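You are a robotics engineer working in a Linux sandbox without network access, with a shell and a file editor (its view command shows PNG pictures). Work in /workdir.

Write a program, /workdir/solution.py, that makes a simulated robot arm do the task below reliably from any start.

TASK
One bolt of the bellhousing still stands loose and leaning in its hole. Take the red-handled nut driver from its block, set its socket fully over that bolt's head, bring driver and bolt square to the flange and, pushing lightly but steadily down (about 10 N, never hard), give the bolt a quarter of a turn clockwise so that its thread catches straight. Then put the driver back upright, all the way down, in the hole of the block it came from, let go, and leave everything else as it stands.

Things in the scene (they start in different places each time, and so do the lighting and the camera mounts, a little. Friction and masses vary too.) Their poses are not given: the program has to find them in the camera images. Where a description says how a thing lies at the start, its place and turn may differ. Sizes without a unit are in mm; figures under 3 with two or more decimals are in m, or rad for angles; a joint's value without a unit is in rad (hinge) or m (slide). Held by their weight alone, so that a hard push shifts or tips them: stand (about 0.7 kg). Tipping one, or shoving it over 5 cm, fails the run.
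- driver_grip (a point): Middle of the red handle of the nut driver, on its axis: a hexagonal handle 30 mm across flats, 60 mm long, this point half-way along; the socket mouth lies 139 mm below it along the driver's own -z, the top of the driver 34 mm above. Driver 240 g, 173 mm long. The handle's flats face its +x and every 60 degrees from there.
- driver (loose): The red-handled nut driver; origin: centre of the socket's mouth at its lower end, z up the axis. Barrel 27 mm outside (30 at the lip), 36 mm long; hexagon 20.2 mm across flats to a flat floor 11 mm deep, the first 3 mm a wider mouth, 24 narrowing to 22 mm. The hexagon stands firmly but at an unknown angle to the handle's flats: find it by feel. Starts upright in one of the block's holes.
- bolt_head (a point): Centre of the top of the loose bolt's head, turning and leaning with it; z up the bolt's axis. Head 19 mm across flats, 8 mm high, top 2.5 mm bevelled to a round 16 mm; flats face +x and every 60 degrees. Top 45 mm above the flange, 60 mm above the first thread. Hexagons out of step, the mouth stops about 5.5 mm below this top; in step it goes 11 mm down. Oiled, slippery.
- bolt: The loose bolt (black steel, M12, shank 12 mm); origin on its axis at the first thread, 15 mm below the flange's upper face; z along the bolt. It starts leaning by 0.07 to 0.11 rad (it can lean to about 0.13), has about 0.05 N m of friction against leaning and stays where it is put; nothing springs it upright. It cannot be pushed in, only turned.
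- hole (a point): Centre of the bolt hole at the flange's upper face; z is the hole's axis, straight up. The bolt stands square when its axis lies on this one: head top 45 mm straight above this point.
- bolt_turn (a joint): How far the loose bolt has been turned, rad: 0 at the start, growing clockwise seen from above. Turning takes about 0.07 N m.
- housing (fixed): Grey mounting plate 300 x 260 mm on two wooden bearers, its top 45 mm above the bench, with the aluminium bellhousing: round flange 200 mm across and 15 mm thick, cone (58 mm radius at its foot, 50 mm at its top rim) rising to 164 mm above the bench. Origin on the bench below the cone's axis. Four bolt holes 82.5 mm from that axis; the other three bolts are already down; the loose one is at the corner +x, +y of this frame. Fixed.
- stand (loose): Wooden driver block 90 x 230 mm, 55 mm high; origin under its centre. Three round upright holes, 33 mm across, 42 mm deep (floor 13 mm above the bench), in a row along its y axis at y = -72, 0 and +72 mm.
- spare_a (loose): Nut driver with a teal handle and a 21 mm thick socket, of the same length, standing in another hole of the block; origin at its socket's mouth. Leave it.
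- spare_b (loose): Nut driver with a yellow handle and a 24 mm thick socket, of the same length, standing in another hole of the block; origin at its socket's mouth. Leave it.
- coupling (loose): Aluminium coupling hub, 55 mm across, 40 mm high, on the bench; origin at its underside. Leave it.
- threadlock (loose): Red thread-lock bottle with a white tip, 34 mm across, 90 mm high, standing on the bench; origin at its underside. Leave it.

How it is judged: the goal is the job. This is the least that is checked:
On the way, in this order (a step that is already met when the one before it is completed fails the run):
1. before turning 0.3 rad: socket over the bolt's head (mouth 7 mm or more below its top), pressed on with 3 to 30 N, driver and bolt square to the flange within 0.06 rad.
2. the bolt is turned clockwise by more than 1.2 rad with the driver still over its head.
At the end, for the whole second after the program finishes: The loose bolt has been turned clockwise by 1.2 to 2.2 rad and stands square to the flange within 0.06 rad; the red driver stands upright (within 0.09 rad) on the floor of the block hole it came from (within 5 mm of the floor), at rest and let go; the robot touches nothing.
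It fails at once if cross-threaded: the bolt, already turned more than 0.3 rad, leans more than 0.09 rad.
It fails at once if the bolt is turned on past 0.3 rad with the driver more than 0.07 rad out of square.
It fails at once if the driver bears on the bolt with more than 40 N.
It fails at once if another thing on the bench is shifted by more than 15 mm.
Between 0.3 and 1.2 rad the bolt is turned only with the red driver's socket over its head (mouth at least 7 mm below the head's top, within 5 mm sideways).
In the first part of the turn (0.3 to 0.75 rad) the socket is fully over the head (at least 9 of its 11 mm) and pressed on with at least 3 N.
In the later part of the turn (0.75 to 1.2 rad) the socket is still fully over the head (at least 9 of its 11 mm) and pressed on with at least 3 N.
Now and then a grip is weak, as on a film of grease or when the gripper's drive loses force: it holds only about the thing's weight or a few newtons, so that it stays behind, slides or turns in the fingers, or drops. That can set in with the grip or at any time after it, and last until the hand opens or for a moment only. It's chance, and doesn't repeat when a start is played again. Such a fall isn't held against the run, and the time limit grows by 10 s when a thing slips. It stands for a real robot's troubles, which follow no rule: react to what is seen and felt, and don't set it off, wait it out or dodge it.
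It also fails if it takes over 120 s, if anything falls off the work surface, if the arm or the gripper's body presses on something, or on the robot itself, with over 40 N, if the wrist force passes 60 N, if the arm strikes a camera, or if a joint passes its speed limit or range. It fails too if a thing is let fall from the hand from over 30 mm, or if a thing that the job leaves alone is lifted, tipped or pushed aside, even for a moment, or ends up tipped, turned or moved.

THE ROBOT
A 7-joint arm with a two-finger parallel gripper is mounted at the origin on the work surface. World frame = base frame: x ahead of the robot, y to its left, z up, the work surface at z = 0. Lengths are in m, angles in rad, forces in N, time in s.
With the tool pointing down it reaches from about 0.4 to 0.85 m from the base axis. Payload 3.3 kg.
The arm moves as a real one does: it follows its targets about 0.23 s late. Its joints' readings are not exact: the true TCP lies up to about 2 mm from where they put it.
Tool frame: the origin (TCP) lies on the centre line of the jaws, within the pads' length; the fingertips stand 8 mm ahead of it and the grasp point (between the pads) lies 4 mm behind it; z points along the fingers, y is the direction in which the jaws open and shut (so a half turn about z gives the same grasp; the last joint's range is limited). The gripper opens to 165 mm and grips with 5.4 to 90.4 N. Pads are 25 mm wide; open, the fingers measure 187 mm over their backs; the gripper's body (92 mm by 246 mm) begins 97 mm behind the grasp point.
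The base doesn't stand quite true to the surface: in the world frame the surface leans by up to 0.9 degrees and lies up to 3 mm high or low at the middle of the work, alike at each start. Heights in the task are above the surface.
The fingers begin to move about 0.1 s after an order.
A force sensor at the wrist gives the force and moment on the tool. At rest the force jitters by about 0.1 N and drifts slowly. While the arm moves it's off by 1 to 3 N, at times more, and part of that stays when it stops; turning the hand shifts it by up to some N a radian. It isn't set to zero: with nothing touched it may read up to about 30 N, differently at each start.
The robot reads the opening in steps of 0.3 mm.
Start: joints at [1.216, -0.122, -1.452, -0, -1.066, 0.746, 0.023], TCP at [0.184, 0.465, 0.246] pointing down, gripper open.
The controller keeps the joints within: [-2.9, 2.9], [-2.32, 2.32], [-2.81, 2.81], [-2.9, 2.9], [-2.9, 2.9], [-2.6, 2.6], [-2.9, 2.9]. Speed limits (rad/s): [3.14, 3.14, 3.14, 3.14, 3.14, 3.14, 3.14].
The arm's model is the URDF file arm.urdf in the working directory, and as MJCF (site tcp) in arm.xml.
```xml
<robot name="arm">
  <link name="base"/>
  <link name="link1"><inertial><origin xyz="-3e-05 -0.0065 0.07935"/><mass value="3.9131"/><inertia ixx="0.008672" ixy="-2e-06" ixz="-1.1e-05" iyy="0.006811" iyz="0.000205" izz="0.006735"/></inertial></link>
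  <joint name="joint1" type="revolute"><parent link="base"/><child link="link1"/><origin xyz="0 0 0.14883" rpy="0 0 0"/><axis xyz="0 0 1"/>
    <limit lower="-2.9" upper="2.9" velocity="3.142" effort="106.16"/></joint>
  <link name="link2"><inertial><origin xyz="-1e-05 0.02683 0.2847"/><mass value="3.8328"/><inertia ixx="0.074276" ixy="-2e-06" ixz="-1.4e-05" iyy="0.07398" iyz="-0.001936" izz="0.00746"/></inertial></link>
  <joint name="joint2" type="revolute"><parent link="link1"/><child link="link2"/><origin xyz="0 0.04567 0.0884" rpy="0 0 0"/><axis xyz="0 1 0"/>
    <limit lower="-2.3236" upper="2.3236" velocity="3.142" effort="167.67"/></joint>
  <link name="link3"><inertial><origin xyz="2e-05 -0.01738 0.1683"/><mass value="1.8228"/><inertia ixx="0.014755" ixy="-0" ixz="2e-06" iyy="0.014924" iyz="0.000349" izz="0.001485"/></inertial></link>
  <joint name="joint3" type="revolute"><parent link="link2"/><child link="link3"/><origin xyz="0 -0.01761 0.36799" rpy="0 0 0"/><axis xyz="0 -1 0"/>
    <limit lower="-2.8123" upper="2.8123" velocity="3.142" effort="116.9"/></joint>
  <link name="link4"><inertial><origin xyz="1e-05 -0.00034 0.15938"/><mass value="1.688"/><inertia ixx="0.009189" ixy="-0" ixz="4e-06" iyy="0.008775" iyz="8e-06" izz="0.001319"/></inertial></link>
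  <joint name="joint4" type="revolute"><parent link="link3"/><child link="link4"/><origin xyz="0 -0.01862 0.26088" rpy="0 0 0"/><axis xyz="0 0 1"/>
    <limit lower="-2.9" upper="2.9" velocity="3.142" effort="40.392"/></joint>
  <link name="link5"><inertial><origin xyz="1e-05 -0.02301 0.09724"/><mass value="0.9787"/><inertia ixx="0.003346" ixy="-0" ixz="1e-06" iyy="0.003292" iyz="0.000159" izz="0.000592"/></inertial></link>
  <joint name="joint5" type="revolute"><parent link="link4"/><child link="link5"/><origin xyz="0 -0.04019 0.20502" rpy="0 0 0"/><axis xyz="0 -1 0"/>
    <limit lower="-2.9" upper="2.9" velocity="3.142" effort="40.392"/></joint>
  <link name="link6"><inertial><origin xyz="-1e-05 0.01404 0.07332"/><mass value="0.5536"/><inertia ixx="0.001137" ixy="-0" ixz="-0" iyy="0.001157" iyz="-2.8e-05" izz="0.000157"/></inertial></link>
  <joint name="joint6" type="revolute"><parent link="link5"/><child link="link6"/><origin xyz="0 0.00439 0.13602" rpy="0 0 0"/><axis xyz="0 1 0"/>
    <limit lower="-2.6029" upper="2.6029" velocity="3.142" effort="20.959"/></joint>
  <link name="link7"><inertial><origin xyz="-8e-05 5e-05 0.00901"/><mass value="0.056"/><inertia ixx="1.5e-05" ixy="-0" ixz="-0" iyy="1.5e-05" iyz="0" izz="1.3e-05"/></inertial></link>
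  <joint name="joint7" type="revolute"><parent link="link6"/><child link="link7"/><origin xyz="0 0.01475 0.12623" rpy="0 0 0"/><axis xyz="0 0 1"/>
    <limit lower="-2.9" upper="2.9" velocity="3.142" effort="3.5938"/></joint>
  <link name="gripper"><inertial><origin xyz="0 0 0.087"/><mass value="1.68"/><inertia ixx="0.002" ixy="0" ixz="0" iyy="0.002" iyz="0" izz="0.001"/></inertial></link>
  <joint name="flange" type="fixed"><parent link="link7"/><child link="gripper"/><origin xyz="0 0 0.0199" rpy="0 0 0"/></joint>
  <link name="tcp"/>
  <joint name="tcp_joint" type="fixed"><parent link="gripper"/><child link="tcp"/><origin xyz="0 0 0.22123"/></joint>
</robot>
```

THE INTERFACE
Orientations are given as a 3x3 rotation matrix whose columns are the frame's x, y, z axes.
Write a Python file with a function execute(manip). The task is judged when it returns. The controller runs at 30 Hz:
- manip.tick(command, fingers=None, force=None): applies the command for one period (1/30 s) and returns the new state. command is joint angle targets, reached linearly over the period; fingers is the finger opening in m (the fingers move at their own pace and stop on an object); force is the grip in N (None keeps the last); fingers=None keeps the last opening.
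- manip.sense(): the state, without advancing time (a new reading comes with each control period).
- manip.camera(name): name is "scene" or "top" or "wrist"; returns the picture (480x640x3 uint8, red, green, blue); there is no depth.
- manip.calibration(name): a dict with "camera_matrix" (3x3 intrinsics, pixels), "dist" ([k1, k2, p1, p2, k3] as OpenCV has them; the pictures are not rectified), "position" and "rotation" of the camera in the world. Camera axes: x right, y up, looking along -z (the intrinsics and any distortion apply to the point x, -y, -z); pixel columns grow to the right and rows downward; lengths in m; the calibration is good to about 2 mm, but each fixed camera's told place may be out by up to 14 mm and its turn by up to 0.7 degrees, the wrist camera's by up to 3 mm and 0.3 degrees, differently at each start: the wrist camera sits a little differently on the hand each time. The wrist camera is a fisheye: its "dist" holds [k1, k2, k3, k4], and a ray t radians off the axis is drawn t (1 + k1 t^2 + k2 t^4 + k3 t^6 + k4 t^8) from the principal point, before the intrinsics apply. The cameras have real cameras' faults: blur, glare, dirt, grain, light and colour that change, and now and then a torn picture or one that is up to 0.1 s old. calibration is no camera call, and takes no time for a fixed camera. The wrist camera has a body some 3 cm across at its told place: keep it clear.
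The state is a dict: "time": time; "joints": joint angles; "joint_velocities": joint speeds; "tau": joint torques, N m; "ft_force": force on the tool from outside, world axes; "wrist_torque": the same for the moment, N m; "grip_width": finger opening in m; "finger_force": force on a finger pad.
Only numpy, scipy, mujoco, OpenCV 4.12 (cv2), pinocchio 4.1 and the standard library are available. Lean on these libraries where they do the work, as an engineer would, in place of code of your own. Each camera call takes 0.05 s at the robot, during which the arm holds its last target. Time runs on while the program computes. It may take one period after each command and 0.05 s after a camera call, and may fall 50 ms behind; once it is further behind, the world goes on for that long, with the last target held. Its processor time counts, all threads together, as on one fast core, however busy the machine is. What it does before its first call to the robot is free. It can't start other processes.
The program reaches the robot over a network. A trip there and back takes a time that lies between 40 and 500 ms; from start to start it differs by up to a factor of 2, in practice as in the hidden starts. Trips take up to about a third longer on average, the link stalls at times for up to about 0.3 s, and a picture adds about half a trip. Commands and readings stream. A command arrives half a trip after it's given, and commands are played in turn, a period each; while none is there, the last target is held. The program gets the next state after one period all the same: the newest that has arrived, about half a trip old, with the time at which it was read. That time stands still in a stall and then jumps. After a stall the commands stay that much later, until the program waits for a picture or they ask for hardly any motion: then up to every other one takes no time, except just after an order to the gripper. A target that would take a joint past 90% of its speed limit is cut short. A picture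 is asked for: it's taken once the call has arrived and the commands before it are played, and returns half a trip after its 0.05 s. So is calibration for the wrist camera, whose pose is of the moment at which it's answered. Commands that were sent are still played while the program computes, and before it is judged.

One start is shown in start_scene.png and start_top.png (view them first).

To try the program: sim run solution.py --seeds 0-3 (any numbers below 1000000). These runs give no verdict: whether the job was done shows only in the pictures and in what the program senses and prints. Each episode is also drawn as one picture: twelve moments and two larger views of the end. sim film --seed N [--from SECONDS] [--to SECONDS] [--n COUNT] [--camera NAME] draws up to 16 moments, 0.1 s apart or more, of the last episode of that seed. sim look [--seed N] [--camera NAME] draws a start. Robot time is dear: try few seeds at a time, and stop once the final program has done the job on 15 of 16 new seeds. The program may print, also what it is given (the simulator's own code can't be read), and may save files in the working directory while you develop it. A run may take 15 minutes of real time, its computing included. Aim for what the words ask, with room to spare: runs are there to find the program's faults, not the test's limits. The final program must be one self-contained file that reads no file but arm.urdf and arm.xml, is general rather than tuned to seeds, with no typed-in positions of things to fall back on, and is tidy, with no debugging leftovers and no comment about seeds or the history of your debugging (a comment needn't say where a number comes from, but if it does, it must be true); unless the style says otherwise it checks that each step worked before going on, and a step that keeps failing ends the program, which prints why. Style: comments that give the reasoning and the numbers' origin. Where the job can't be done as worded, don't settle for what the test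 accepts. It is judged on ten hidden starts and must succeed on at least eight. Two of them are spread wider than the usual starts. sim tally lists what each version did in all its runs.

```bash
cd /workdir; ls -la; cat arm.xml; sim --help; nproc; python3 -V
```

View /workdir/start_scene.png

View /workdir/start_top.png

```text
total 1084
drwxr-xr-x  3 agent agent   4096 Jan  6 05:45 .
drwxr-xr-x 23 root  root    4096 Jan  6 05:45 ..
-rw-r--r--  1 agent agent   3474 Jan  1  1970 arm.urdf
-rw-r--r--  1 agent agent   2413 Jan  1  1970 arm.xml
drwxr-xr-x  2 agent agent   4096 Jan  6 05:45 pics
-rw-r--r--  1 agent agent 641114 Jan  1  1970 start_scene.png
-rw-r--r--  1 agent agent 443473 Jan  1  1970 start_top.png
<mujoco model="arm">
  <compiler angle="radian" eulerseq="XYZ"/>
  <worldbody>
    <body name="link1" pos="0 0 0.14883" euler="0 0 0">
      <joint name="joint1" axis="0 0 1" range="-2.9 2.9" armature="0.672"/>
      <inertial pos="-3e-05 -0.0065 0.07935" mass="3.9131" fullinertia="0.008672 0.006811 0.006735 -2e-06 -1.1e-05 0.000205"/>
      <body name="link2" pos="0 0.04567 0.0884" euler="0 0 0">
        <joint name="joint2" axis="0 1 0" range="-2.3236 2.3236" armature="1.05"/>
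        <inertial pos="-1e-05 0.02683 0.2847" mass="3.8328" fullinertia="0.074276 0.07398 0.00746 -2e-06 -1.4e-05 -0.001936"/>
        <body name="link3" pos="0 -0.01761 0.36799" euler="0 0 0">
          <joint name="joint3" axis="0 -1 0" range="-2.8123 2.8123" armature="0.514"/>
          <inertial pos="2e-05 -0.01738 0.1683" mass="1.8228" fullinertia="0.014755 0.014924 0.001485 -0 2e-06 0.000349"/>
          <body name="link4" pos="0 -0.01862 0.26088" euler="0 0 0">
            <joint name="joint4" axis="0 0 1" range="-2.9 2.9" armature="0.079"/>
            <inertial pos="1e-05 -0.00034 0.15938" mass="1.688" fullinertia="0.009189 0.008775 0.001319 -0 4e-06 8e-06"/>
            <body name="link5" pos="0 -0.04019 0.20502" euler="0 0 0">
              <joint name="joint5" axis="0 -1 0" range="-2.9 2.9" armature="0.0869"/>
              <inertial pos="1e-05 -0.02301 0.09724" mass="0.9787" fullinertia="0.003346 0.003292 0.000592 -0 1e-06 0.000159"/>
              <body name="link6" pos="0 0.00439 0.13602" euler="0 0 0">
                <joint name="joint6" axis="0 1 0" range="-2.6029 2.6029" armature="0.0418"/>
                <inertial pos="-1e-05 0.01404 0.07332" mass="0.5536" fullinertia="0.001137 0.001157 0.000157 -0 -0 -2.8e-05"/>
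                <body name="link7" pos="0 0.01475 0.12623" euler="0 0 0">
                  <joint name="joint7" axis="0 0 1" range="-2.9 2.9" armature="0.0065"/>
                  <inertial pos="-8e-05 5e-05 0.00901" mass="0.056" fullinertia="1.5e-05 1.5e-05 1.3e-05 -0 -0 0"/>
                  <body name="gripper" pos="0 0 0.0199" euler="0 0 0">
                    <inertial pos="0 0 0.087" mass="1.68" diaginertia="0.002 0.002 0.001"/>
                    <site name="tcp" pos="0 0 0.22123"/>
                  </body>
                </body>
              </body>
            </body>
          </body>
        </body>
      </body>
    </body>
  </worldbody>
</mujoco>usage: sim [-h] {run,look,film,tally} ...

positional arguments:
  {run,look,film,tally}

options:
  -h, --help            show this help message and exit
4
Python 3.13.15
```

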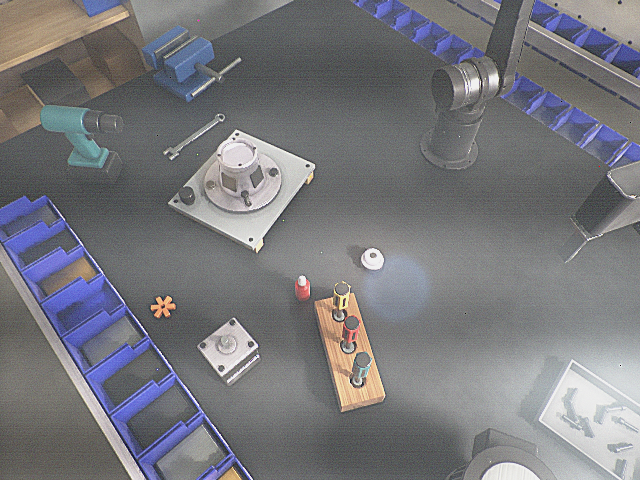

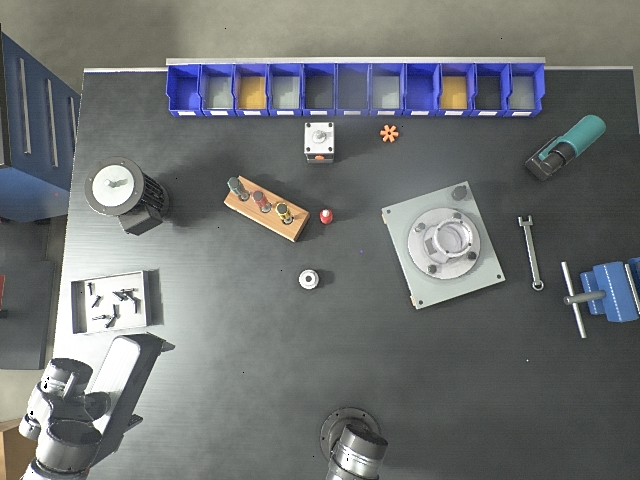

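```bash
cd /workdir; for c in run look film tally; do sim $c --help; done; ls pics; sim tally; pip list 2>/dev/null
```

```bash
cd /workdir; for s in 1 2 3 4 5 6; do sim look --seed $s --camera top; done; sim look --seed 1 --camera wrist; ls pics
```

```text
usage: sim run [-h] [--seeds SEEDS] [--film] program

positional arguments:
  program

options:
  -h, --help     show this help message and exit
  --seeds SEEDS
  --film
usage: sim look [-h] [--seed SEED] [--camera CAMERA]

options:
  -h, --help       show this help message and exit
  --seed SEED
  --camera CAMERA
usage: sim film [-h] [--seed SEED] [--from START] [--to STOP] [--n N]
                [--camera CAMERA]

options:
  -h, --help       show this help message and exit
  --seed SEED
  --from START
  --to STOP
  --n N
  --camera CAMERA
usage: sim tally [-h] [program]

positional arguments:
  program

options:
  -h, --help  show this help message and exit
no runs yet
```

```text
picture: /workdir/pics/look_1.png
picture: /workdir/pics/look_2.png
picture: /workdir/pics/look_3.png
picture: /workdir/pics/look_4.png
picture: /workdir/pics/look_5.png
picture: /workdir/pics/look_6.png
picture: /workdir/pics/look_7.png
look_1.png
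look_2.png
look_3.png
look_4.png
look_5.png
look_6.png
look_7.png
```

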